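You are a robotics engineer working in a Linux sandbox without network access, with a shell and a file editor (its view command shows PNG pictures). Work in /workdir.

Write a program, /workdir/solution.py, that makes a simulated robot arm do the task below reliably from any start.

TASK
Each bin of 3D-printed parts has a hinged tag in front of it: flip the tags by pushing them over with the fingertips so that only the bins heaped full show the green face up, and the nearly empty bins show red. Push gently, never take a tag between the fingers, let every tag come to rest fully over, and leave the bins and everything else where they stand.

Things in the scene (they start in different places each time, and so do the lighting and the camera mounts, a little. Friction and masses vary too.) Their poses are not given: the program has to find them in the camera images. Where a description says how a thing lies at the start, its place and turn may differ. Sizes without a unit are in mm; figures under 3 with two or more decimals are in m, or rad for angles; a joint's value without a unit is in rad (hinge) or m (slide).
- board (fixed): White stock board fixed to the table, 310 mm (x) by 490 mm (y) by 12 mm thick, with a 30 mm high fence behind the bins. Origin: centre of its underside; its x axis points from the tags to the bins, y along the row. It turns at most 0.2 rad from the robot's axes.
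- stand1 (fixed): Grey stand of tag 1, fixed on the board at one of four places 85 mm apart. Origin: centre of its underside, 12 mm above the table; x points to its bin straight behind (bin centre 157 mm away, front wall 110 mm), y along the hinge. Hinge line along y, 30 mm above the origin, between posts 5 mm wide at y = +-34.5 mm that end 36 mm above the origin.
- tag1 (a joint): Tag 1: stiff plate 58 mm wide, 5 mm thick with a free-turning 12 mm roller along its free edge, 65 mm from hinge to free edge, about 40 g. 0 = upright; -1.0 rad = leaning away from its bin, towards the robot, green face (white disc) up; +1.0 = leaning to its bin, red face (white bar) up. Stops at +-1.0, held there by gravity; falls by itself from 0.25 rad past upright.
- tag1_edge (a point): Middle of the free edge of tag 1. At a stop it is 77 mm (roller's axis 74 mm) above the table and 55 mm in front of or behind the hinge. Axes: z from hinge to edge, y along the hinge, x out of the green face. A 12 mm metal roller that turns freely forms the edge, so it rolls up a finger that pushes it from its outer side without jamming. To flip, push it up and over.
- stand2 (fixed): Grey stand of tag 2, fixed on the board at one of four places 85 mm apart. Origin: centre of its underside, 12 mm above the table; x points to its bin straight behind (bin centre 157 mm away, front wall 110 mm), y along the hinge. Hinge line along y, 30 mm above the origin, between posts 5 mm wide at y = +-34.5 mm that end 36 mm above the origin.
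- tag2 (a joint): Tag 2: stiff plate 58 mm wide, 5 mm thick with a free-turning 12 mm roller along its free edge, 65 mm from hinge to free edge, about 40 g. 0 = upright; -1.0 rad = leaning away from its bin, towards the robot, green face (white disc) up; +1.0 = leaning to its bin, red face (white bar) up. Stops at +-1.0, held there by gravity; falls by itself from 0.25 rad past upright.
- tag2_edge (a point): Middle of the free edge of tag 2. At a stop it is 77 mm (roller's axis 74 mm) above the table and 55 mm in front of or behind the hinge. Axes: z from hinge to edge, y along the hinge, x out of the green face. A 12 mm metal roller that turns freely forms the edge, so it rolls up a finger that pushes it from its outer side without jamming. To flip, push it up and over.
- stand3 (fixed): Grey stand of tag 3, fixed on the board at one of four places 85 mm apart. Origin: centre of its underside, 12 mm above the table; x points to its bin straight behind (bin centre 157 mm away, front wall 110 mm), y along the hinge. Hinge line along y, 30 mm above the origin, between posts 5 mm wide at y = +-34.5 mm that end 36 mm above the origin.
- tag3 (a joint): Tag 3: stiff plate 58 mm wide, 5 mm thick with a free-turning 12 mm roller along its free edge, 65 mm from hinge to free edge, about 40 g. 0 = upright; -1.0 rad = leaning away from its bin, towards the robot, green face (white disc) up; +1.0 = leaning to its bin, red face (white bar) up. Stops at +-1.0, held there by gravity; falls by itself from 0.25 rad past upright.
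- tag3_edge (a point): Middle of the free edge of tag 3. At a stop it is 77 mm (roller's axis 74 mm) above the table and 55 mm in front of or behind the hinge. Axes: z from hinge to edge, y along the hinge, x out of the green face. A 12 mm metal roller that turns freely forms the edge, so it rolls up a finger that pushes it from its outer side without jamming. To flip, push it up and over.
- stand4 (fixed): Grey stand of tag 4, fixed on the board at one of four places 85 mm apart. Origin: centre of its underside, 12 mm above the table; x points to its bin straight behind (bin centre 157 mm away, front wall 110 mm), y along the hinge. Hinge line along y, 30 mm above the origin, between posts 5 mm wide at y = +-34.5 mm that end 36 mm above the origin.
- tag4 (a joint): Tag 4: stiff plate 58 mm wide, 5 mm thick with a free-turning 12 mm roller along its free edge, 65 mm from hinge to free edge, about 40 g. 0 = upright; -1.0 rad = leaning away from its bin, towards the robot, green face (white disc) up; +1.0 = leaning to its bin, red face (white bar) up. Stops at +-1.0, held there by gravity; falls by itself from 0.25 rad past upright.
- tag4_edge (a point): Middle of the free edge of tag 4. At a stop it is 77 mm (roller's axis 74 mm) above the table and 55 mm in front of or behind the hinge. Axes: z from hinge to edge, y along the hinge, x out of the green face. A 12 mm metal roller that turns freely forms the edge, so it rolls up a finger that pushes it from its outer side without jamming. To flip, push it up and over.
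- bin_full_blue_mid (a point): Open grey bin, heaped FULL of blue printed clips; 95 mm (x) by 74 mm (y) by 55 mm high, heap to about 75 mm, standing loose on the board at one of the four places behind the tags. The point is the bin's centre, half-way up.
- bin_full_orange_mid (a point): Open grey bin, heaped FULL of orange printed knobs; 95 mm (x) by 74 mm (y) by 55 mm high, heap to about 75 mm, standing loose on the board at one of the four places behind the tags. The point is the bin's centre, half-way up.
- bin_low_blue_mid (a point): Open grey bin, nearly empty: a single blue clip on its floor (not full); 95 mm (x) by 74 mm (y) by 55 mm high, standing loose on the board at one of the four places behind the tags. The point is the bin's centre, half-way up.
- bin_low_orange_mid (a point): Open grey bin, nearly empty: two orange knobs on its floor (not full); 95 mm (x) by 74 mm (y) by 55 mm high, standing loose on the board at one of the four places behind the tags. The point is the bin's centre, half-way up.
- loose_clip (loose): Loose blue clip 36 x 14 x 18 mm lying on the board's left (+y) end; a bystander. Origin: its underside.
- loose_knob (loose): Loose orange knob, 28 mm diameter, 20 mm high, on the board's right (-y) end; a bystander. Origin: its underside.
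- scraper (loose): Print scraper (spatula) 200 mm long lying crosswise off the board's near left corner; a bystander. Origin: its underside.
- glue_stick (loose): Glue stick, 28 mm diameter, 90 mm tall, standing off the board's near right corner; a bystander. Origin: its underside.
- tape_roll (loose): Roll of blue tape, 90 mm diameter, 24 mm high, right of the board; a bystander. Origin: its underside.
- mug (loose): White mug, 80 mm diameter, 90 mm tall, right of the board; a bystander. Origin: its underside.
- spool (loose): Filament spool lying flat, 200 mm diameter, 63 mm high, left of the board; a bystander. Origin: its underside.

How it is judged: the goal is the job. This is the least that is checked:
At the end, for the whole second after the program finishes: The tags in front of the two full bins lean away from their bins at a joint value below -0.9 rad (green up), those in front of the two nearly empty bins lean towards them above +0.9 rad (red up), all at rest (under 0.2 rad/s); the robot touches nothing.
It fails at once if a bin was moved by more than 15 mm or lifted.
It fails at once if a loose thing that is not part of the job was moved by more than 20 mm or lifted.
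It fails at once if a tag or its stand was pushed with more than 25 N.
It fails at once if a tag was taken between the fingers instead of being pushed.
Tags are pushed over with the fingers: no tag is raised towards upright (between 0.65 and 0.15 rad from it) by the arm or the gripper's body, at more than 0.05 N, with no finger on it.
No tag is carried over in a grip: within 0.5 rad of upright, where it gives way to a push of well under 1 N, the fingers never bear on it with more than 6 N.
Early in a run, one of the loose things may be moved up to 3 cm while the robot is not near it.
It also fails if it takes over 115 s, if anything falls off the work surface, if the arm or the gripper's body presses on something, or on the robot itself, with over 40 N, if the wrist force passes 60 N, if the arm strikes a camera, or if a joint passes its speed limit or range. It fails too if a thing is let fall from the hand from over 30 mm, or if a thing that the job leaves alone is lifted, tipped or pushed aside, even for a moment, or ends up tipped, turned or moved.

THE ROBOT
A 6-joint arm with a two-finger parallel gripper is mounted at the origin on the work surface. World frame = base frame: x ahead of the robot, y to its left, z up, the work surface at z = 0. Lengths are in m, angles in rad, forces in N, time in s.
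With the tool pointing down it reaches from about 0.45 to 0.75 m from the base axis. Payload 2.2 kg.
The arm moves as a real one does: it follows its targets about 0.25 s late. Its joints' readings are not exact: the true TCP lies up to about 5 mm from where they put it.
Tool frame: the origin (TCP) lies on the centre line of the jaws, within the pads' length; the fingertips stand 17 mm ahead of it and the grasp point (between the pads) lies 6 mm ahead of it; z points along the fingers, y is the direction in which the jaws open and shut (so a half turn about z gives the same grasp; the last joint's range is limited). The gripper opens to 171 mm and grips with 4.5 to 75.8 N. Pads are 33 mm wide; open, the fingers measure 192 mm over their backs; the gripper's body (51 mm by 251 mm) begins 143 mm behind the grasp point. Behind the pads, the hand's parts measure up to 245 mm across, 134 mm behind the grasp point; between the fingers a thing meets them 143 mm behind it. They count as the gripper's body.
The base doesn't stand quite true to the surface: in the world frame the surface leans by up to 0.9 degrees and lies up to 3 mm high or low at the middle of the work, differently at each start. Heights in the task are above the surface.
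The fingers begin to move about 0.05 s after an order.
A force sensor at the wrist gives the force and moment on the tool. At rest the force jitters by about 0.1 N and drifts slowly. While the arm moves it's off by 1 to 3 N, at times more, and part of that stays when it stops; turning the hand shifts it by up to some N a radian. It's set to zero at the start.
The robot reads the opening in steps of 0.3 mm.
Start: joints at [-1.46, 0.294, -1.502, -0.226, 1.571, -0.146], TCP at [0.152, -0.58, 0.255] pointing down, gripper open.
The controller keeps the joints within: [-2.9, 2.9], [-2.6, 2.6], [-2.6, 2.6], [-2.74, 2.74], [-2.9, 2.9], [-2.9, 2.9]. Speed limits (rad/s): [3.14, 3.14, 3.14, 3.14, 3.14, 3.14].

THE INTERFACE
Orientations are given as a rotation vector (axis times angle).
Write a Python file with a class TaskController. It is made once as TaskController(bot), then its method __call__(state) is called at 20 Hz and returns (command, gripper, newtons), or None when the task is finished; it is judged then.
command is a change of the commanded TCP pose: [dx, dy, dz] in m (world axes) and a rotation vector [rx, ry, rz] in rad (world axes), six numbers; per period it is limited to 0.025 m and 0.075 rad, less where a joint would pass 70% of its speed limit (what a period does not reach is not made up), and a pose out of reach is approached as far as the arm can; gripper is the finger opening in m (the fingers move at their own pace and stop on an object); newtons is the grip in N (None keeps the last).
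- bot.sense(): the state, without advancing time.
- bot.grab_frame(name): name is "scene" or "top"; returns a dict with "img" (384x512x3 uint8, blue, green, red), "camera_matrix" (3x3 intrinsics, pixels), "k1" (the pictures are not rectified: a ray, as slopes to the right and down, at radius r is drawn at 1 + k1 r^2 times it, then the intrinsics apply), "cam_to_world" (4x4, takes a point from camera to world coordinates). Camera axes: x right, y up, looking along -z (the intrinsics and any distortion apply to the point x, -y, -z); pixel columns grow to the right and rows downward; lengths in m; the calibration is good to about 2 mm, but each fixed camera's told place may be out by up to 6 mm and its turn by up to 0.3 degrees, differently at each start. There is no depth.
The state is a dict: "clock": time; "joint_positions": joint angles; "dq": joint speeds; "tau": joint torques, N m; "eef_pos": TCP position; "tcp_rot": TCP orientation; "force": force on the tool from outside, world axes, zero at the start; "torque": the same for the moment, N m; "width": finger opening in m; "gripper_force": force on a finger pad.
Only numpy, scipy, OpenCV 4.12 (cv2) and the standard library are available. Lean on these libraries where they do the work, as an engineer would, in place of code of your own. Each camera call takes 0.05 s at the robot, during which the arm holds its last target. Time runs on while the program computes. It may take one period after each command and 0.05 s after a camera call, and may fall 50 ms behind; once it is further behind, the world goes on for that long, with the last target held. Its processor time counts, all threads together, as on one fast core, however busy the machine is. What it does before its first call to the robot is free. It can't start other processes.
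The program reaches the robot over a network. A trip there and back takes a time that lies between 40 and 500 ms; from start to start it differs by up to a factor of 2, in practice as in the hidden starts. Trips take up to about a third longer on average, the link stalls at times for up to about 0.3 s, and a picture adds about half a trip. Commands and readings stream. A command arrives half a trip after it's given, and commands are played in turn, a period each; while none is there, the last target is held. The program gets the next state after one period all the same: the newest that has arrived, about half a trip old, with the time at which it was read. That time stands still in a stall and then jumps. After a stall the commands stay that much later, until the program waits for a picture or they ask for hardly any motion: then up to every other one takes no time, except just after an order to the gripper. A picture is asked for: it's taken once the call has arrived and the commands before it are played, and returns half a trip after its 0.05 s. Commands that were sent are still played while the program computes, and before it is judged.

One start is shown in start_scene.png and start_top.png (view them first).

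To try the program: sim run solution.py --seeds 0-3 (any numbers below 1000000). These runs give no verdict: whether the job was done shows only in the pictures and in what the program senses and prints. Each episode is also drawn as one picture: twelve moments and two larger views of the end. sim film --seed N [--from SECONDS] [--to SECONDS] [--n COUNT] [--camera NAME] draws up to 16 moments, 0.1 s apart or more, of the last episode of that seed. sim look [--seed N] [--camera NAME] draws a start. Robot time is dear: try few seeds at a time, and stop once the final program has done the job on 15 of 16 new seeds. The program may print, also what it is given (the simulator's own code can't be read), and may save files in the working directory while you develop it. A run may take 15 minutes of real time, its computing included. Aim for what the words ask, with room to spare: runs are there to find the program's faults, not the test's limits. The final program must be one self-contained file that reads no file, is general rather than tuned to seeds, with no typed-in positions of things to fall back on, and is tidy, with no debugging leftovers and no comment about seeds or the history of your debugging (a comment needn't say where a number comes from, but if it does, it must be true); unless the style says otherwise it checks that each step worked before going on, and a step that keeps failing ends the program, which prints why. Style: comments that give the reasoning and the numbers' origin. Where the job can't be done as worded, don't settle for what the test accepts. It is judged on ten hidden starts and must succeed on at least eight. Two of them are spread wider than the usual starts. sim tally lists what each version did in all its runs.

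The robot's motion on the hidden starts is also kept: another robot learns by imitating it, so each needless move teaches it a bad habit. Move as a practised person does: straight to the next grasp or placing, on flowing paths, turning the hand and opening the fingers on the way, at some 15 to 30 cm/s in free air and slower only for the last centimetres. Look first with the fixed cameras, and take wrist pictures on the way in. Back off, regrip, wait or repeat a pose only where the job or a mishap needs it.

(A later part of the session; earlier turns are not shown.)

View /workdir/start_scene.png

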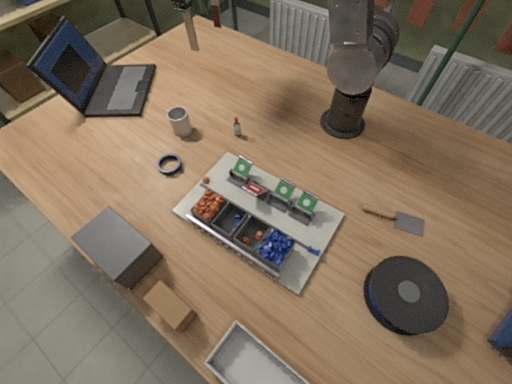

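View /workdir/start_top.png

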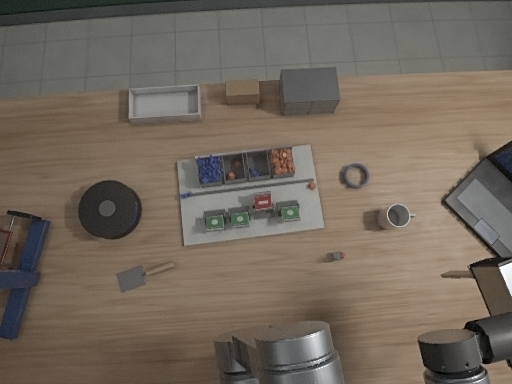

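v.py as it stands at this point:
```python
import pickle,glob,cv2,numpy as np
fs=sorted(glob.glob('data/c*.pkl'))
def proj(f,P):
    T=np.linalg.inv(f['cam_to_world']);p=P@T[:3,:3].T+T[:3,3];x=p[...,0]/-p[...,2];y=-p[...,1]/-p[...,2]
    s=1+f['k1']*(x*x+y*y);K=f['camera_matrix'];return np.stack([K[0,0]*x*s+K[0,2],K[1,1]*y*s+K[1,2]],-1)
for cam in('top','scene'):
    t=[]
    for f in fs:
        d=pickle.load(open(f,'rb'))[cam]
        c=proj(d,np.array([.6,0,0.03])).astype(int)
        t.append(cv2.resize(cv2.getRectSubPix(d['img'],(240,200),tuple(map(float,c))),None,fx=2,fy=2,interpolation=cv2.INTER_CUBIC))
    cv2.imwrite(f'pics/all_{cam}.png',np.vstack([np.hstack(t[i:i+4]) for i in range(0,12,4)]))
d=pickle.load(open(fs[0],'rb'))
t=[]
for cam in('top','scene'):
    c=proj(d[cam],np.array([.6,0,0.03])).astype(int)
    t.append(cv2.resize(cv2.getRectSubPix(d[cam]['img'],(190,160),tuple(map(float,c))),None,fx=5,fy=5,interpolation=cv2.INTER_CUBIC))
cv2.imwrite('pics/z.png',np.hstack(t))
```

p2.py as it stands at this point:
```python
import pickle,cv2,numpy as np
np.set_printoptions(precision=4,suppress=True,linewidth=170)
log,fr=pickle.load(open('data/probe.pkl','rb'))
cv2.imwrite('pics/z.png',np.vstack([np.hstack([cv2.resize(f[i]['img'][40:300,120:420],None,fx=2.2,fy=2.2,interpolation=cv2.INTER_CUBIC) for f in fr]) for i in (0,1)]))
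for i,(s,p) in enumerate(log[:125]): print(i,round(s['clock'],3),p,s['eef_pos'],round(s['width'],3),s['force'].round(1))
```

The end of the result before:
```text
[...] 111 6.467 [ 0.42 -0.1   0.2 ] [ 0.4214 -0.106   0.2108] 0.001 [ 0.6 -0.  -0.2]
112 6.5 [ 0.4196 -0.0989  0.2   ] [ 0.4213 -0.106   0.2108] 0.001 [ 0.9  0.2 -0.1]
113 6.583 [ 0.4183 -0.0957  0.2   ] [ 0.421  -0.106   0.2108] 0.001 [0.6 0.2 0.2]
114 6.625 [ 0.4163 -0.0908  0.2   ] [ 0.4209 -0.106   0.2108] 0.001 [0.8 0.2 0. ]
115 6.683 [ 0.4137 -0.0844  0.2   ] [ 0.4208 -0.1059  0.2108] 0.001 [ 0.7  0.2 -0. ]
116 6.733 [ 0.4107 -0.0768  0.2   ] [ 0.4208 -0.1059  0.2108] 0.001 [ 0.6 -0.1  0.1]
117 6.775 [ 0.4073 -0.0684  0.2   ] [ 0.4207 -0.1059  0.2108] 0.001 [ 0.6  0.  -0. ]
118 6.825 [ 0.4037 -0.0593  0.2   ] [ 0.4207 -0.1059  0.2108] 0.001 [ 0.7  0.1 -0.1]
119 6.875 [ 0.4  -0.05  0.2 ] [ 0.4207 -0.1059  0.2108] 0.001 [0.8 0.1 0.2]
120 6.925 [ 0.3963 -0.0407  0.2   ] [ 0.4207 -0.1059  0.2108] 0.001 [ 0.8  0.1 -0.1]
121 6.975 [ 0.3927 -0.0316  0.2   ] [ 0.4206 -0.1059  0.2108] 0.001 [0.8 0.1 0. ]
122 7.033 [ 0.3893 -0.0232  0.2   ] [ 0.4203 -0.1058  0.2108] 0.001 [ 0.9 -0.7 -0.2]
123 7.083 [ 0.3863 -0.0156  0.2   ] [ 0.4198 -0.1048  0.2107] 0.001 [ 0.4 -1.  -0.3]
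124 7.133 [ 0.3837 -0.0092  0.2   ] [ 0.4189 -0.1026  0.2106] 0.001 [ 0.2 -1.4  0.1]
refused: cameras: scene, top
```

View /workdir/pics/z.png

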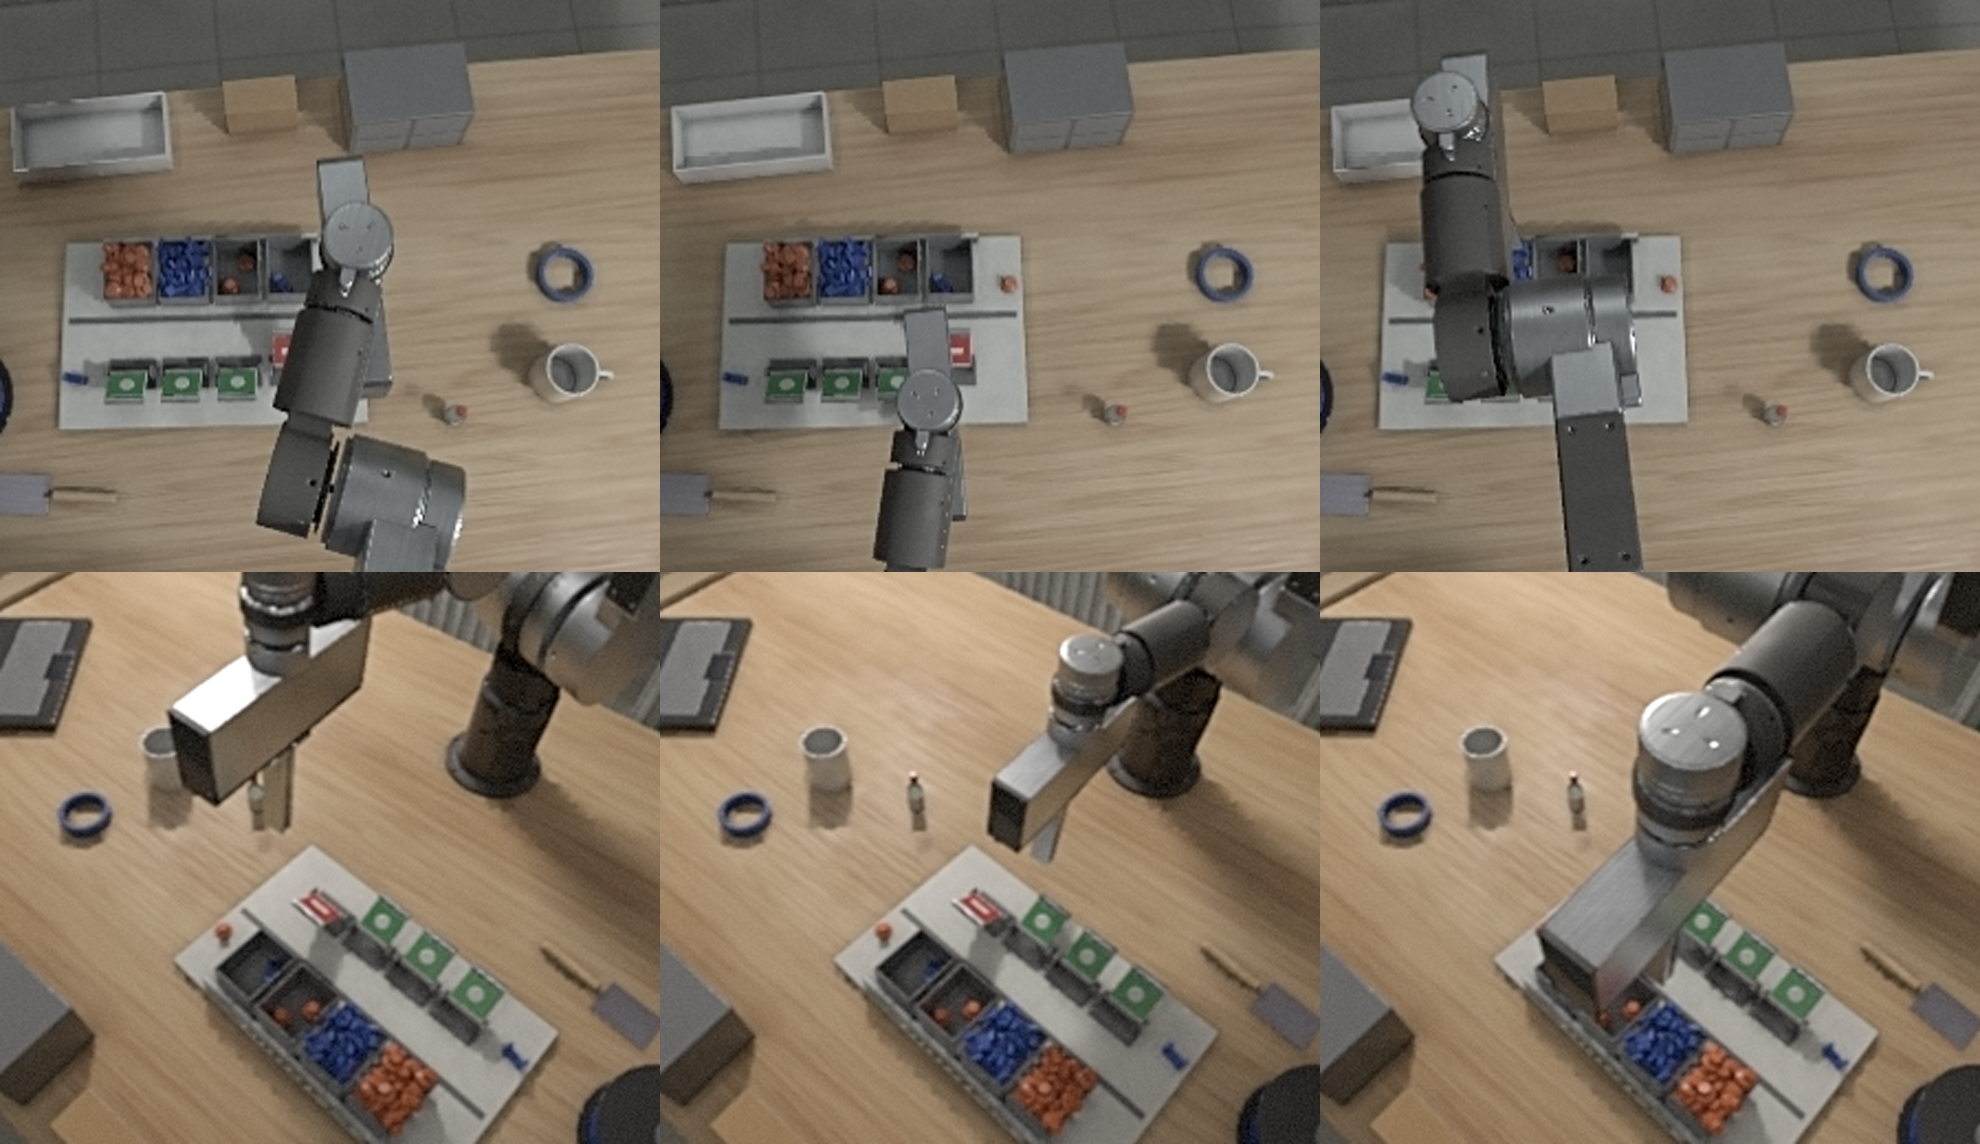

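```bash
cd /workdir; cat > k.py <<'E'
import pickle,numpy as np
from scipy.spatial.transform import Rotation as Ro
log,fr=pickle.load(open('data/probe.pkl','rb'))
q=np.array([s['joint_positions'] for s,_ in log]);p=np.array([s['eef_pos'] for s,_ in log]);Z=Ro.from_rotvec([s['tcp_rot'] for s,_ in log]).as_matrix()[:,:,2]
c,s=np.cos(q[:,0]),np.sin(q[:,0])
r=p[:,0]*c+p[:,1]*s;l=-p[:,0]*s+p[:,1]*c;zr=Z[:,0]*c+Z[:,1]*s;zl=-Z[:,0]*s+Z[:,1]*c
a=q[:,1];b=q[:,1]-q[:,2];o=np.ones(len(a))
A=np.r_[np.c_[np.sin(a),np.sin(b),zr,0*o,0*o],np.c_[np.cos(a),np.cos(b),Z[:,2],o,0*o],np.c_[0*o,0*o,zl,0*o,o]]
y=np.r_[r,p[:,2],l];x=np.linalg.lstsq(A,y,rcond=None)[0];print(x,np.abs(A@x-y).max())
L1,L2,Lt,h,d=x
for q3 in(2.6,2.5):
  D2=L1**2+L2**2+2*L1*L2*np.cos(q3)
  for z in(.065,.07,.1,.14,.19):print(q3,z,np.sqrt(max(D2-(z+Lt-h)**2,0)+d*d))
# lag
t=np.arange(len(log));P=np.array([c for _,c in log])
E
python3 k.py
```

```text
[ 0.2815224   0.51650426 -0.22918804 -0.0795871   0.07636671] 0.09029497918944883
2.6 0.065 0.30904681416271534
2.6 0.07 0.3103722648118427
2.6 0.1 0.31655489142688187
2.6 0.14 0.3202734373137347
2.6 0.19 0.31786029769671126
2.5 0.065 0.33424759899286505
2.5 0.07 0.3354734964983133
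2.5 0.1 0.3412015875910547
2.5 0.14 0.34465431774043676
2.5 0.19 0.34241304434879977
```

```bash
cd /workdir; cat >> k.py <<'E'
print('general')
w=b+q[:,3]
A=np.r_[np.c_[np.sin(a),np.cos(a),np.sin(b),np.cos(b),np.sin(w),zr,0*o,0*o],np.c_[np.cos(a),-np.sin(a),np.cos(b),-np.sin(b),np.cos(w),Z[:,2],o,0*o],np.c_[0*o,0*o,0*o,0*o,0*o,zl,0*o,o]]
x=np.linalg.lstsq(A,y,rcond=None)[0];print(x,np.abs(A@x-y).max(), np.abs(A@x-y).reshape(3,-1).max(1))
print(np.c_[q,r,l,p[:,2],w][::25].round(3))
E
python3 k.py | tail -22
```

```text
2.6 0.19 0.31786029769671126
2.5 0.065 0.33424759899286505
2.5 0.07 0.3354734964983133
2.5 0.1 0.3412015875910547
2.5 0.14 0.34465431774043676
2.5 0.19 0.34241304434879977
general
[ 3.14660000e-01 -1.94289029e-16  2.87180000e-01  7.56923010e-17
  2.22440000e-01  3.00570000e-01  3.19220000e-01  8.74500000e-02] 8.187894806610529e-16 [3.33066907e-16 5.13478149e-16 8.18789481e-16]
[[-1.46   0.302 -1.512 -0.22   1.571 -0.146  0.588  0.087  0.245  1.594]
 [-1.365  0.159 -1.694 -0.284  1.57  -0.017  0.549  0.087  0.25   1.569]
 [-0.753 -0.1   -2.057 -0.399  1.559  0.736  0.461  0.084  0.227  1.557]
 [-0.369  0.068 -1.945 -0.447  1.548  1.202  0.505  0.081  0.211  1.566]
 [-0.409 -0.102 -2.108 -0.445  1.548  1.162  0.454  0.081  0.213  1.561]
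 [-0.422 -0.207 -2.198 -0.426  1.548  1.15   0.422  0.081  0.211  1.565]
 [-0.229 -0.393 -2.316 -0.354  1.548  1.342  0.372  0.08   0.211  1.569]
 [-0.235 -0.151 -2.582 -0.854  1.547  1.336  0.361  0.08   0.111  1.576]
 [-0.232 -0.059 -2.602 -0.958  1.545  1.339  0.361  0.08   0.092  1.586]
 [-0.24  -0.182 -2.602 -0.813  1.541  1.332  0.344  0.079  0.105  1.607]
 [-0.224 -0.368 -2.234 -0.261  1.541  1.348  0.374  0.079  0.221  1.605]
 [-0.208 -0.338 -2.182 -0.236  1.542  1.364  0.383  0.079  0.23   1.608]
 [ 0.013  0.445 -1.361 -0.186  1.551  1.584  0.622  0.082  0.225  1.62 ]]
```

```bash
cd /workdir; python3 - <<'E'
import numpy as np
L1,L2,L3,Lt,h,d=.31466,.28718,.22244,.30057,.31922,.08745
for q3 in (2.6,2.5):
  D2=L1**2+L2**2+2*L1*L2*np.cos(q3)
  for tilt in (0,.05,.1,.15,.2,.25):
    w=np.pi/2+tilt;o=[]
    for z in (.066,.08,.1,.14,.19,.25):
      zz=z+Lt*np.cos(tilt)-L3*np.cos(w)-h
      rr=np.sqrt(max(D2-zz**2,0))+L3*np.sin(w)-Lt*np.sin(tilt)
      o.append(np.hypot(rr,d))
    print(q3,tilt,np.round(o,3))
E
```

```text
2.6 0 [0.389 0.384 0.374 0.343 0.239 0.239]
2.6 0.05 [0.37  0.364 0.353 0.315 0.225 0.225]
2.6 0.1 [0.351 0.344 0.33  0.285 0.21  0.21 ]
2.6 0.15 [0.331 0.322 0.307 0.252 0.196 0.196]
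2.6 0.2 [0.31  0.301 0.283 0.211 0.181 0.181]
2.6 0.25 [0.289 0.278 0.259 0.166 0.166 0.166]
2.5 0 [0.417 0.413 0.405 0.381 0.32  0.239]
2.5 0.05 [0.399 0.394 0.385 0.357 0.281 0.225]
2.5 0.1 [0.381 0.375 0.364 0.332 0.21  0.21 ]
2.5 0.15 [0.361 0.354 0.342 0.305 0.196 0.196]
2.5 0.2 [0.341 0.334 0.32  0.278 0.181 0.181]
2.5 0.25 [0.321 0.313 0.298 0.251 0.166 0.166]
```

```bash
cd /workdir; cat > solution.py <<'E'
"""Flip the tags so that full bins show green and nearly empty bins show red.

1. One picture from each fixed camera, taken while the arm is still parked, gives the
   pose of the row of tags, the way each tag leans and which bins are full.
2. Each wrong tag gets one stroke with the shut fingers: down on its outer side, then up
   and over with the roller, until the tag falls by itself. The stroke uses the flat back
   of a finger, so a tag can never get between the fingers.
3. The stroke runs on to the start of the next one, where a picture confirms the flip.

Units are m, rad, s and N. "Task" marks a number given in the task description.
"""
from collections import deque

import cv2
import numpy as np
from scipy.interpolate import BSpline
from scipy.optimize import least_squares
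from scipy.spatial.transform import Rotation

# ---- The row of tags. Its frame: x from the hinges to the bins, y along the hinges. ----
GREEN, RED = -1, +1                        # sign of the tag's joint at its stop (task)
COLOUR_NAME = {GREEN: "green", RED: "red"}
SLOT_Y = (np.arange(4) - 1.5) * 0.085      # four places 85 mm apart (task)
FACE_X = 0.0236    # hinge to the centre of a resting tag's coloured face, measured in pictures
FACE_Z = 0.0607    # that centre's height, from FACE_X, the 42 mm hinge height and the 1 rad lean
BIN_X = 0.157      # hinge to bin centre (task)
BIN_TOP = 0.070    # just over the rim: 12 mm board + 55 mm bin (task)

# ---- Vision ----
SEARCH_X, SEARCH_Y = (0.30, 0.80), (-0.50, 0.50)   # the table ahead of the arm
SEARCH_YAW = np.arange(-0.32, 0.33, 0.04)          # the task's 0.2 rad, with room to spare
# Least colour score of a face. In sample pictures the palest faces, under glare, were
# clearly above these, and the bare board was near zero.
MIN_COLOUR = {GREEN: 0.035, RED: 0.09}
FACE_TOLERANCE = 0.008   # about 2.5 pixels; an upright tag would be out by twice this or more
CAMERA_TOLERANCE = 0.025  # each camera may be out by 6 mm + 0.3 degrees at about 1 m (task)

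# ---- The arm ----
PERIOD = 0.05
# Commands are increments on the controller's target, which begins at the task's start
# pose. The first readings sag up to 11 mm below it, so they cannot serve as the origin.
START_TCP = np.array([0.152, -0.58, 0.255])
TIP_AHEAD = 0.017        # fingertips ahead of the TCP (task)
GRIP = 10.0              # only keeps the empty fingers together
SHUT_WIDTH = 0.005
FREE_SPEED, DESCENT_SPEED, PUSH_SPEED = 0.28, 0.18, 0.08
ACCELERATION = 0.8       # gentle enough for the lagging arm to keep to the path's shape
# From a kinematic fit to logged joint readings: at pushing height the elbow meets its limit
# 0.39 m from the base axis, and leaning the hand outwards gains 0.37 m per rad.
MIN_RADIUS, REACH_PER_TILT, MAX_TILT = 0.41, 0.37, 0.3
MAX_FORCE = 12.0         # well over the sensor's 3 N error in motion, half the tags' 25 N limit
MAX_PATH_ERROR = 0.025   # more than the start's sag plus corner cutting at full speed

# ---- The stroke, as positions of the fingertips' centre ----
# Shut, the fingers are 21 mm thick (192 - 171 mm, task). A red tag's roller ends 55 mm from
# the hinge and its bin begins at 110 mm, so going down midway clears each by 16 mm. A green
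# tag has free space in front of it, which allows a little more.
ENTRY = {RED: 0.082, GREEN: 0.087}   # distance from the hinge, by the face now showing
HOVER_Z = 0.115          # over the heaps (87 mm) and the resting rollers (80 mm)
TRAVEL_Z = 0.135         # over even an upright tag (107 mm)
# Spline control points: (advance past the hinge, height). The roller's axis swings on a 59 mm
# radius; the tips follow some 15 mm below it, deep enough for the camera, table and joint
# errors together. They rise clear with the tag about 0.6 rad past upright: well beyond the
# 0.25 rad from which it falls, and too early to press it on its stop.
DIP_Z = 0.052
PUSH = [(-0.060, DIP_Z), (-0.050, 0.070), (-0.034, 0.081), (-0.010, 0.085),
        (0.020, 0.084), (0.028, 0.104)]
EXIT = 0.030
MAX_ATTEMPTS = 3


class StepFailed(Exception):
    """A step did not work and the job cannot go on; the message says why."""


# --------------------------------------------------------------------------- vision

def row_to_world(row, x, y, z):
    """World points of row-frame coordinates; row is (x, y, yaw) of the hinge line's middle."""
    c, s = np.cos(row[2]), np.sin(row[2])
    return np.stack(np.broadcast_arrays(row[0] + c * x - s * y, row[1] + s * x + c * y, z), -1)


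def grid(x_range, y_range, step):
    return np.meshgrid(np.arange(x_range[0], x_range[1] + step / 2, step),
                       np.arange(y_range[0], y_range[1] + step / 2, step), indexing="ij")


def sample(frame, points):
    """Colours that a picture shows at a 2-D array of world points."""
    pose, k = frame["cam_to_world"], frame["camera_matrix"]
    rays = (points - pose[:3, 3]) @ pose[:3, :3] * [1, -1, -1]
    slopes = rays[..., :2] / rays[..., 2:]
    slopes *= 1 + frame["k1"] * np.sum(slopes ** 2, axis=-1, keepdims=True)
    pixels = (slopes @ k[:2, :2].T + k[:2, 2]).astype(np.float32)
    # The offset keeps colour ratios from blowing up on the noise in black areas.
    return cv2.remap(frame["img"], pixels, None, cv2.INTER_LINEAR).astype(np.float32) + 5


def colour_score(patch, side):
    """How green or red each pixel is, as a ratio so that shadows hardly matter."""
    b, g, r = cv2.split(patch)
    if side == GREEN:
        return (g - np.maximum(r, b)) / g
    # Wood and the orange knobs have more green than blue; the red face does not.
    return (r - g - 2 * np.maximum(g - b, 0)) / r


def search_row(frames):
    """Rough row pose: where all four places show a green or a red face in both pictures."""
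    step = 0.004
    x, y = grid(SEARCH_X, SEARCH_Y, step)
    points = row_to_world((0, 0, 0), x, y, FACE_Z)
    patches = [sample(frame, points) for frame in frames]
    spots = {}
    for side in (GREEN, RED):
        score = np.mean([np.maximum(colour_score(p, side), 0) for p in patches], axis=0)
        # A face-sized patch against its surroundings, which cancels the light's tint.
        contrast = cv2.blur(score, (9, 11)) - cv2.blur(score, (25, 25))
        # The root makes four pale faces count for more than one or two vivid things.
        spots[side] = np.sqrt(np.maximum(contrast, 0) / MIN_COLOUR[side])

    def shifted(side, slot_y, yaw):
        dx, dy, _ = row_to_world((0, 0, yaw), side * FACE_X, slot_y, 0) / step
        return cv2.warpAffine(spots[side], np.float32([[1, 0, -dy], [0, 1, -dx]]), x.shape[::-1])

    votes = np.array([sum(np.maximum(shifted(GREEN, slot_y, yaw), shifted(RED, slot_y, yaw))
                          for slot_y in SLOT_Y) for yaw in SEARCH_YAW])
    turn, i, j = np.unravel_index(np.argmax(votes), votes.shape)
    return np.array([x[i, j], y[i, j], SEARCH_YAW[turn]])


def find_face(frame, row, slot, side):
    """Row-frame (x, y) of a face of this colour near its resting place, or None."""
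    step = 0.002
    # The window holds a whole face even if the row is 15 mm out, but not a neighbour's middle.
    x, y = grid(side * FACE_X + np.array([-0.046, 0.046]),
                SLOT_Y[slot] + np.array([-0.046, 0.046]), step)
    score = colour_score(sample(frame, row_to_world(row, x, y, FACE_Z)), side)
    score = cv2.GaussianBlur(score, (0, 0), 1)
    tint = max(np.percentile(score, 40), 0)      # a face fills under a third of the window
    strength = np.percentile(score, 95) - tint
    if strength < MIN_COLOUR[side]:
        return None
    mask = (score > tint + strength / 2).astype(np.uint8)
    outlines, _ = cv2.findContours(mask, cv2.RETR_EXTERNAL, cv2.CHAIN_APPROX_SIMPLE)
    # The hull closes over the white disc or bar.
    moments = cv2.moments(max(map(cv2.convexHull, outlines), key=cv2.contourArea))
    if moments["m00"] * step ** 2 < 500e-6:      # half the smallest face seen in sample pictures
        return None
    centre = np.array([moments["m01"], moments["m10"]]) / moments["m00"]
    return np.array([x[0, 0], y[0, 0]]) + centre * step


def face_offset(frame, row, slot, side):
    """Distance of a face from where it would be at its stop; infinite if it is not seen."""
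    centre = find_face(frame, row, slot, side)
    return np.inf if centre is None else np.linalg.norm(centre - (side * FACE_X, SLOT_Y[slot]))


def rests_on(frame, row, slot, side):
    return face_offset(frame, row, slot, side) < FACE_TOLERANCE


def fit_row(frame, rough, sides):
    """Row pose that fits the faces in one picture, or None unless at least three fit it."""
    faces = {slot: find_face(frame, rough, slot, side) for slot, side in enumerate(sides)}
    slots = [slot for slot, centre in faces.items() if centre is not None]
    if len(slots) < 3:
        return None
    seen = row_to_world(rough, *np.array([faces[slot] for slot in slots]).T, 0)
    fit = least_squares(
        lambda row: (row_to_world(row, sides[slots] * FACE_X, SLOT_Y[slots], 0) - seen).ravel(),
        rough, loss="soft_l1", f_scale=0.002)
    misfit = np.linalg.norm(fit.fun.reshape(-1, 3), axis=1)
    return fit.x if np.sum(misfit < FACE_TOLERANCE) >= 3 else None


def bin_cover(frame, row, slot):
    """Share of a bin's mouth that shows blue or orange parts instead of grey."""
    # The strip of bare board between the tags and the bins gives the colour of the light.
    strip = sample(frame, row_to_world(row, *grid((0.065, 0.08), (-0.15, 0.15), 0.005), 0.012))
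    # The inner part of the 95 x 74 mm mouth, clear of the neighbours.
    x, y = grid((-0.032, 0.032), (-0.022, 0.022), 0.002)
    patch = sample(frame, row_to_world(row, BIN_X + x, SLOT_Y[slot] + y, BIN_TOP))
    patch /= np.median(strip, axis=(0, 1))
    saturation = 1 - patch.min(axis=-1) / patch.max(axis=-1)
    return np.mean(saturation > 0.3)


def read_board(frames):
    """From a picture per camera: each camera's row pose, the faces shown, the faces wanted."""
    rough = search_row(frames.values())
    sides = []
    for slot in range(len(SLOT_Y)):
        offsets = {side: min(face_offset(frame, rough, slot, side) for frame in frames.values())
                   for side in (GREEN, RED)}
        sides.append(min(offsets, key=offsets.get))
        if offsets[sides[-1]] > CAMERA_TOLERANCE:
            raise StepFailed(f"no tag seen at place {slot + 1}")
    sides = np.array(sides)

    rows = {name: fit_row(frame, rough, sides) for name, frame in frames.items()}
    if any(row is None for row in rows.values()):
        raise StepFailed("the faces seen do not form a row of tags")
    if np.linalg.norm((rows["top"] - rows["scene"])[:2]) > CAMERA_TOLERANCE:
        raise StepFailed("the two cameras disagree on where the tags are")

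    cover = np.array([np.mean([bin_cover(frames[name], rows[name], slot) for name in frames])
                      for slot in range(len(SLOT_Y))])
    # Two bins are full (task), and they must stand well apart from the other two.
    low, high = np.sort(cover)[1:3]
    if high - low < 0.2:
        raise StepFailed(f"cannot tell full bins from empty ones (cover {cover.round(2)})")
    return rows, sides, np.where(cover >= high, GREEN, RED)


# --------------------------------------------------------------------------- paths
# A pose is (fingertip x, y, z, yaw, tilt); a control point is a pose and a speed limit.

def hand_rotation(pose):
    """Fingers down, jaw axis along the yaw, the wrist leaning that way by the tilt."""
    down = Rotation.from_matrix([[0, -1, 0], [-1, 0, 0], [0, 0, -1]])
    return Rotation.from_euler("ZY", pose[3:5]) * down


def tcp_position(pose):
    return pose[:3] - hand_rotation(pose).apply([0, 0, TIP_AHEAD])


def timed_path(start, control_points):
    """One pose per period along a smooth path from rest at start to rest at the last point."""
    points = np.vstack([np.r_[start, control_points[0][5]], control_points])
    # A quadratic B-spline rounds every corner and never overshoots its control points.
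    knots = np.r_[0, 0, np.linspace(0, 1, len(points) - 1), 1, 1]
    dense = BSpline(knots, points, 2)(np.linspace(0, 1, 40 * len(points)))
    steps = np.linalg.norm(np.diff(dense[:, :3], axis=0), axis=1)
    arc = np.r_[0, np.cumsum(steps)]
    tangent = np.gradient(dense[:, :3], arc, axis=0)
    curvature = np.linalg.norm(np.gradient(tangent, arc, axis=0), axis=1)

    # Squared speed: the local limit, lowered in bends and wherever v^2 = 2 a s demands it.
    limit = np.minimum(dense[:, 5] ** 2, ACCELERATION / np.maximum(curvature, 1e-6))
    limit[[0, -1]] = 0
    speed = np.sqrt(np.min(limit + 2 * ACCELERATION * np.abs(arc[:, None] - arc), axis=1))
    clock = np.r_[0, np.cumsum(2 * steps / (speed[:-1] + speed[1:]))]
    ticks = np.linspace(0, clock[-1], int(np.ceil(clock[-1] / PERIOD)) + 1)[1:]
    return np.column_stack([np.interp(ticks, clock, column) for column in dense[:, :5].T])


class Stroke:
    """Control points for pushing the tag at one place over to the wanted side."""

    def __init__(self, row, slot, wanted):
        self.row, self.slot, self.wanted = row, slot, wanted
        self.entry = -ENTRY[-wanted]
        nearest = row_to_world(row, min(wanted * self.entry, wanted * EXIT), SLOT_Y[slot], 0)
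        self.tilt = np.clip((MIN_RADIUS - np.linalg.norm(nearest)) / REACH_PER_TILT, 0, MAX_TILT)

    def point(self, advance, z, speed=FREE_SPEED):
        tip = row_to_world(self.row, self.wanted * advance, SLOT_Y[self.slot], z)
        return np.r_[tip, self.row[2], self.tilt, speed]

    def approach_from_start(self, start):
        """A falling arc about the base, which stays high over the mug and glue stick (90 mm)."""
        above = self.point(self.entry, TRAVEL_Z + 0.04)
        bearing = np.mean([np.arctan2(p[1], p[0]) for p in (start, above)])
        radius = np.mean([np.hypot(p[0], p[1]) for p in (start, above)])
        midway = np.r_[radius * np.cos(bearing), radius * np.sin(bearing), start[2] - 0.02,
                       above[3:]]
        return [midway, above]

    def approach(self):
        return [self.point(self.entry, TRAVEL_Z), self.point(self.entry, HOVER_Z)]

    def push(self):
        return [self.point(self.entry, 0.085, DESCENT_SPEED),
                self.point(self.entry, DIP_Z, PUSH_SPEED),
                *(self.point(advance, z, PUSH_SPEED) for advance, z in PUSH[:-1]),
                self.point(*PUSH[-1], DESCENT_SPEED),
                self.point(EXIT, TRAVEL_Z)]

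    def withdrawal(self):
        """Up and to the robot's side of the row, where the hand hides no tag from the scene camera."""
        return [self.point(-self.wanted * 0.08, TRAVEL_Z + 0.04)]


# --------------------------------------------------------------------------- the job

class TaskController:
    def __init__(self, bot):
        self.bot = bot
        self.state = None
        self.pose = None                   # the last pose commanded
        self.trail = deque(maxlen=60)      # 3 s of TCP targets: more than lag, trip and stall
        self.rows = None                   # the row's pose as each camera sees it
        self.job = self.run()

    def __call__(self, state):
        self.state = state
        try:
            return next(self.job), 0.0, GRIP
        except StopIteration:
            return None
        except StepFailed as failure:
            print(f"Stopped: {failure}.")
            return None

    def run(self):
        """The whole job, as a generator of one command per period."""
        sides, wanted = self.survey()
        # The cameras' errors are independent and they look from opposite sides of the row,
        # so their mean is the best estimate, and an error in table height partly cancels.
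        row = np.mean(list(self.rows.values()), axis=0)
        # Left to right: the scene camera stands on the left, so the hand is always behind
        # the tag just flipped when that tag is checked.
        strokes = [Stroke(row, slot, wanted[slot])
                   for slot in np.flatnonzero(sides != wanted)[::-1]]
        if not strokes:
            print("Done: every tag already shows the right face.")
            return

        jaw_axis = Rotation.from_rotvec(self.state["tcp_rot"]).apply([0, -1, 0])
        self.pose = np.r_[START_TCP - [0, 0, TIP_AHEAD], np.arctan2(jaw_axis[1], jaw_axis[0]), 0]
        self.trail.append(START_TCP)
        lead_in = strokes[0].approach_from_start(self.pose)
        for stroke, following in zip(strokes, strokes[1:] + [None]):
            if following:
                yield from self.flip(stroke, lead_in, following.approach(), [stroke.slot], wanted)
            else:   # the last picture checks the whole row
                yield from self.flip(stroke, lead_in, stroke.withdrawal(), range(len(SLOT_Y)), wanted)
            lead_in = []
        print("Done: from right to left the tags show", ", ".join(COLOUR_NAME[s] for s in wanted))

    def survey(self):
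        """Read the board before moving, with fresh pictures if it is unclear."""
        for attempt in range(1, MAX_ATTEMPTS + 1):
            frames = {name: self.bot.grab_frame(name) for name in ("top", "scene")}
            try:
                self.rows, sides, wanted = read_board(frames)
                return sides, wanted
            except StepFailed:
                if attempt == MAX_ATTEMPTS:
                    raise

    def flip(self, stroke, lead_in, lead_out, slots_to_check, wanted):
        """Push one tag over and look; repeat the stroke if that tag is not over."""
        for _ in range(MAX_ATTEMPTS):
            yield from self.follow(lead_in + stroke.push() + lead_out)
            unconfirmed = self.unconfirmed(slots_to_check, wanted)
            if not unconfirmed:
                return
            if stroke.slot not in unconfirmed:
                break
            print(f"The tag at place {stroke.slot + 1} is not over.")
            # Rise first, in case the tag is standing upright.
            lead_in = [np.r_[self.pose[:2], TRAVEL_Z + 0.02, self.pose[3:], FREE_SPEED],
                       stroke.point(stroke.entry, TRAVEL_Z + 0.02)]
        slot = unconfirmed[0]
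        raise StepFailed(f"the tag at place {slot + 1} is not seen resting "
                         f"{COLOUR_NAME[wanted[slot]]} side up")

    def unconfirmed(self, slots, wanted):
        """Those of the given tags that no picture shows at rest on the wanted side."""
        # The arm mostly hides the row from the top camera, so that one only helps out against
        # glare; the second scene picture allows for a tag that was still falling.
        for name in ("scene", "top", "scene"):
            frame = self.bot.grab_frame(name)
            slots = [s for s in slots if not rests_on(frame, self.rows[name], s, wanted[s])]
            if not slots:
                break
        return slots

    def follow(self, control_points):
        """Stream a path; if something goes wrong, lift clear and give up."""
        for pose in timed_path(self.pose, control_points):
            fault = self.fault(pose)
            if fault:
                lift = [np.r_[self.pose[:2], self.pose[2] + rise, self.pose[3:], DESCENT_SPEED]
                        for rise in (0.04, 0.08)]
                yield from map(self.command, timed_path(self.pose, lift))
                raise StepFailed(fault)
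            yield self.command(pose)

    def fault(self, pose):
        """Why it is unsafe to go on to this pose, or None."""
        force = np.linalg.norm(self.state["force"])
        if force > MAX_FORCE:
            return f"the hand met something ({force:.0f} N), whereas a tag takes under 1 N"
        # The readings lag by an unknown time, so they are compared with all recent targets.
        error = np.linalg.norm(np.array(self.trail) - self.state["eef_pos"], axis=1).min()
        if error > MAX_PATH_ERROR:
            return f"the arm is {error * 1000:.0f} mm off its path"
        if pose[2] < HOVER_Z and self.state["width"] > SHUT_WIDTH:
            return "the fingers did not shut"
        return None

    def command(self, pose):
        """The increment that takes the controller's target to this pose."""
        shift = tcp_position(pose) - tcp_position(self.pose)
        turn = (hand_rotation(pose) * hand_rotation(self.pose).inv()).as_rotvec()
        self.pose = pose
        self.trail.append(tcp_position(pose))
        return np.r_[shift, turn]
E
cat > t.py <<'E'
import pickle,glob,time,cv2,numpy as np,solution as S
np.set_printoptions(precision=2,suppress=True,linewidth=170)
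ims=[]
for f in sorted(glob.glob('data/c*.pkl')):
    d=pickle.load(open(f,'rb'));fr={n:d[n] for n in('top','scene')}
    t=time.process_time();rows,sides,w=S.read_board(fr);t=time.process_time()-t
    print(round(t,3),rows['top']*1e3,rows['scene']*1e3,sides,w,[np.array([S.bin_cover(fr[n],rows[n],s) for s in range(4)]) for n in fr])
    print('     off',[np.array([S.face_offset(fr[n],rows[n],s,sides[s])*1e3 for s in range(4)]) for n in fr],'wrong',[np.array([S.face_offset(fr[n],rows[n],s,-sides[s])*1e3 for s in range(4)]) for n in fr])
    x,y=S.grid((-.09,.22),(-.19,.19),.0008)
    im=S.sample(fr['top'],S.row_to_world(rows['top'],x,y,.067)).clip(0,255).astype(np.uint8)
    for xx in(.0556,.110,-.0556):im[int((xx+.09)/.0008),::4]=(0,255,255)
    ims.append(im)
cv2.imwrite('pics/z.png',np.vstack([np.hstack(ims[i:i+4]) for i in range(0,12,4)]))
E
python3 t.py
cat > q.py <<'E'
# quasi-static check of the stroke against pose errors
import numpy as np,solution as S
row=np.array([.55,0,0]);
for w in(1,-1):
  st=S.Stroke(row,1,w);start=st.point(st.entry,S.HOVER_Z)[:5]
  P=S.timed_path(start,st.push()+S.Stroke(row,0,1).approach());print('T',len(P)*.05)
  P=np.repeat(P[:,:3],10,0);F=[P[0]]
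  for p in P:F.append(F[-1]+(p-F[-1])*.005/.1)
  F=np.array(F);F=F[np.abs(F[:,1]-F[0,1])<.045]
  s=(F[:,0]-.55)*w*1e3;z=F[:,2]*1e3
  th=np.linspace(-1,1,201);l=np.linspace(0,59,60)
  X=np.outer(np.sin(th),l);Z=42+np.outer(np.cos(th),l);rad=np.r_[[2.5]*59,6]
  for ez in(-10,-5,0,5,10):
    o=[]
    for ex in(-14,-7,0,7,14):
      i=0;dep=[];jam=0
      for a,b in zip(s+ex,z+ez):
        hit=lambda i:(np.hypot(np.maximum(np.abs(X[i]-a)-10.5,0),np.maximum(b-Z[i],0))<rad).any()
        i0=i
        while i<200 and hit(i):i+=1
        if i>i0 and th[i0]<-.15 and Z[i0,-1]-b<-2:jam=1
        if i>i0 and -.65<th[i]<-.15:dep.append(Z[i,-1]-b)
      o.append('%5.2f d%2.0f-%2.0f%s'%(th[i],min(dep or[0]),max(dep or[0]),'J' if jam else ' '))
    print(ez,o)
E
python3 q.py
```

View /workdir/pics/z.png

```text
0.039 [522.01  17.16 160.18] [530.62  10.8  169.5 ] [-1 -1 -1  1] [ 1  1 -1 -1] [array([0.03, 0.21, 1.  , 1.  ]), array([0.06, 0.2 , 1.  , 1.  ])]
     off [array([0.32, 0.5 , 0.16, 0.08]), array([1.07, 0.12, 1.22, 2.18])] wrong [array([inf, inf, inf, inf]), array([inf, inf, inf, inf])]
0.035 [ 559.07   42.12 -176.03] [ 545.88   39.33 -170.32] [ 1 -1 -1 -1] [ 1  1 -1 -1] [array([0.07, 0.14, 1.  , 1.  ]), array([0.  , 0.06, 0.98, 1.  ])]
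     off [array([0.59, 0.4 , 0.51, 2.53]), array([0.11, 0.69, 0.28, 0.47])] wrong [array([inf, inf, inf, inf]), array([inf, inf, inf, inf])]
0.035 [ 506.65 -125.5  -149.86] [ 501.91 -118.23 -134.85] [-1 -1 -1  1] [-1  1 -1  1] [array([1.  , 0.05, 0.97, 0.32]), array([0.97, 0.  , 1.  , 0.27])]
     off [array([1.83, 0.76, 1.49, 0.89]), array([4.33, 1.06, 1.09, 2.59])] wrong [array([inf, inf, inf, inf]), array([inf, inf, inf, inf])]
0.036 [486.43  99.01 -80.65] [486.66  97.99 -66.38] [ 1 -1 -1 -1] [ 1  1 -1 -1] [array([0.08, 0.21, 1.  , 1.  ]), array([0.04, 0.2 , 1.  , 1.  ])]
     off [array([0.73, 0.44, 0.52, 1.89]), array([3.17, 0.4 , 1.01, 1.04])] wrong [array([inf, inf, inf, inf]), array([inf, inf, inf, inf])]
0.033 [ 543.38   11.75 -157.62] [ 542.28   10.93 -151.1 ] [-1  1 -1 -1] [-1  1  1 -1] [array([1.  , 0.07, 0.1 , 1.  ]), array([0.95, 0.  , 0.12, 1.  ])]
     off [array([0.92, 0.56, 0.52, 2.42]), array([0.57, 1.33, 0.64, 1.18])] wrong [array([inf, inf, inf, inf]), array([inf, inf, inf, inf])]
0.037 [539.5  -28.77  29.9 ] [540.98 -23.8   31.83] [-1  1 -1 -1] [ 1 -1  1 -1] [array([0.2 , 1.  , 0.07, 1.  ]), array([0.13, 0.99, 0.08, 1.  ])]
     off [array([0.58, 0.8 , 0.24, 2.24]), array([1.45, 1.5 , 0.31, 0.48])] wrong [array([inf, inf, inf, inf]), array([inf, inf, inf, inf])]
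0.035 [ 486.37 -120.68  -42.01] [ 489.2  -118.76  -43.15] [-1  1 -1 -1] [ 1 -1  1 -1] [array([0.  , 0.89, 0.06, 0.99]), array([0.01, 1.  , 0.11, 1.  ])]
     off [array([0.6 , 0.47, 0.08, 0.25]), array([0.49, 0.31, 0.71, 0.87])] wrong [array([inf, inf, inf, inf]), array([inf, inf, inf, inf])]
0.034 [540.63  21.7   95.46] [531.93  23.5   96.78] [-1 -1 -1  1] [-1  1 -1  1] [array([1.  , 0.04, 1.  , 0.08]), array([1.  , 0.06, 1.  , 0.24])]
     off [array([1.09, 0.19, 0.78, 0.8 ]), array([0.59, 0.62, 0.31, 1.23])] wrong [array([inf, inf, inf, inf]), array([inf, inf, inf, inf])]
0.034 [475.   -13.46 -97.82] [471.45  -9.41 -89.64] [ 1 -1 -1 -1] [ 1 -1  1 -1] [array([0.25, 0.99, 0.11, 1.  ]), array([0.13, 1.  , 0.06, 0.99])]
     off [array([1.02, 0.4 , 0.84, 1.12]), array([1.4 , 0.02, 0.54, 0.69])] wrong [array([inf, inf, inf, inf]), array([inf, inf, inf, inf])]
0.034 [502.65  12.05  99.2 ] [507.61  13.75  98.71] [-1  1 -1 -1] [ 1 -1 -1  1] [array([0.05, 1.  , 0.98, 0.14]), array([0.  , 0.95, 1.  , 0.14])]
     off [array([0.33, 0.29, 0.94, 1.97]), array([0.23, 0.13, 0.29, 0.43])] wrong [array([inf, inf, inf, inf]), array([inf, inf, inf, inf])]
0.037 [ 543.98  -17.32 -132.41] [ 544.85  -13.02 -123.89] [-1 -1 -1  1] [ 1 -1  1 -1] [array([0.12, 1.  , 0.01, 1.  ]), array([0.04, 0.95, 0.  , 1.  ])]
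     off [array([0.47, 0.84, 0.27, 0.31]), array([0.99, 0.32, 0.22, 0.75])] wrong [array([inf, inf, inf, inf]), array([inf, inf, inf, inf])]
0.036 [ 485.65  -46.06 -164.78] [ 492.03  -46.69 -166.64] [ 1 -1 -1 -1] [-1  1  1 -1] [array([1.  , 0.16, 0.11, 1.  ]), array([1.  , 0.17, 0.07, 1.  ])]
     off [array([0.95, 2.09, 0.93, 2.22]), array([1.04, 0.21, 0.44, 0.81])] wrong [array([inf, inf, inf, inf]), array([inf, inf, inf, inf])]
T 3.1
-10 [' 0.50 d22-26 ', ' 0.62 d27-27 ', ' 0.74 d29-34 ', ' 0.85 d31-41 ', ' 0.95 d34-46 ']
-5 [' 0.48 d17-21 ', ' 0.59 d22-22 ', ' 0.70 d24-29 ', ' 0.81 d26-36 ', ' 0.89 d29-41 ']
0 [' 0.45 d12-16 ', ' 0.55 d17-17 ', ' 0.66 d19-24 ', ' 0.75 d21-31 ', ' 0.82 d24-36 ']
5 [' 0.41 d 7-11 ', ' 0.51 d12-12 ', ' 0.60 d14-19 ', ' 0.69 d16-26 ', ' 0.75 d19-31 ']
10 [' 0.36 d 2- 6J', ' 0.46 d 7- 7 ', ' 0.54 d 9-14 ', ' 0.60 d11-21 ', ' 0.65 d14-26 ']
T 2.9000000000000004
-10 [' 0.50 d22-26 ', ' 0.62 d27-27 ', ' 0.74 d29-34 ', ' 0.85 d31-41 ', ' 0.95 d34-46 ']
-5 [' 0.48 d17-21 ', ' 0.59 d22-22 ', ' 0.70 d24-29 ', ' 0.81 d26-36 ', ' 0.89 d29-41 ']
0 [' 0.45 d12-16 ', ' 0.55 d17-17 ', ' 0.66 d19-24 ', ' 0.75 d21-31 ', ' 0.82 d24-36 ']
5 [' 0.41 d 7-11 ', ' 0.51 d12-12 ', ' 0.60 d14-19 ', ' 0.68 d16-26 ', ' 0.75 d19-31 ']
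10 [' 0.36 d 2- 6J', ' 0.46 d 7- 7 ', ' 0.54 d 9-14 ', ' 0.60 d11-21 ', ' 0.65 d14-26 ']
```

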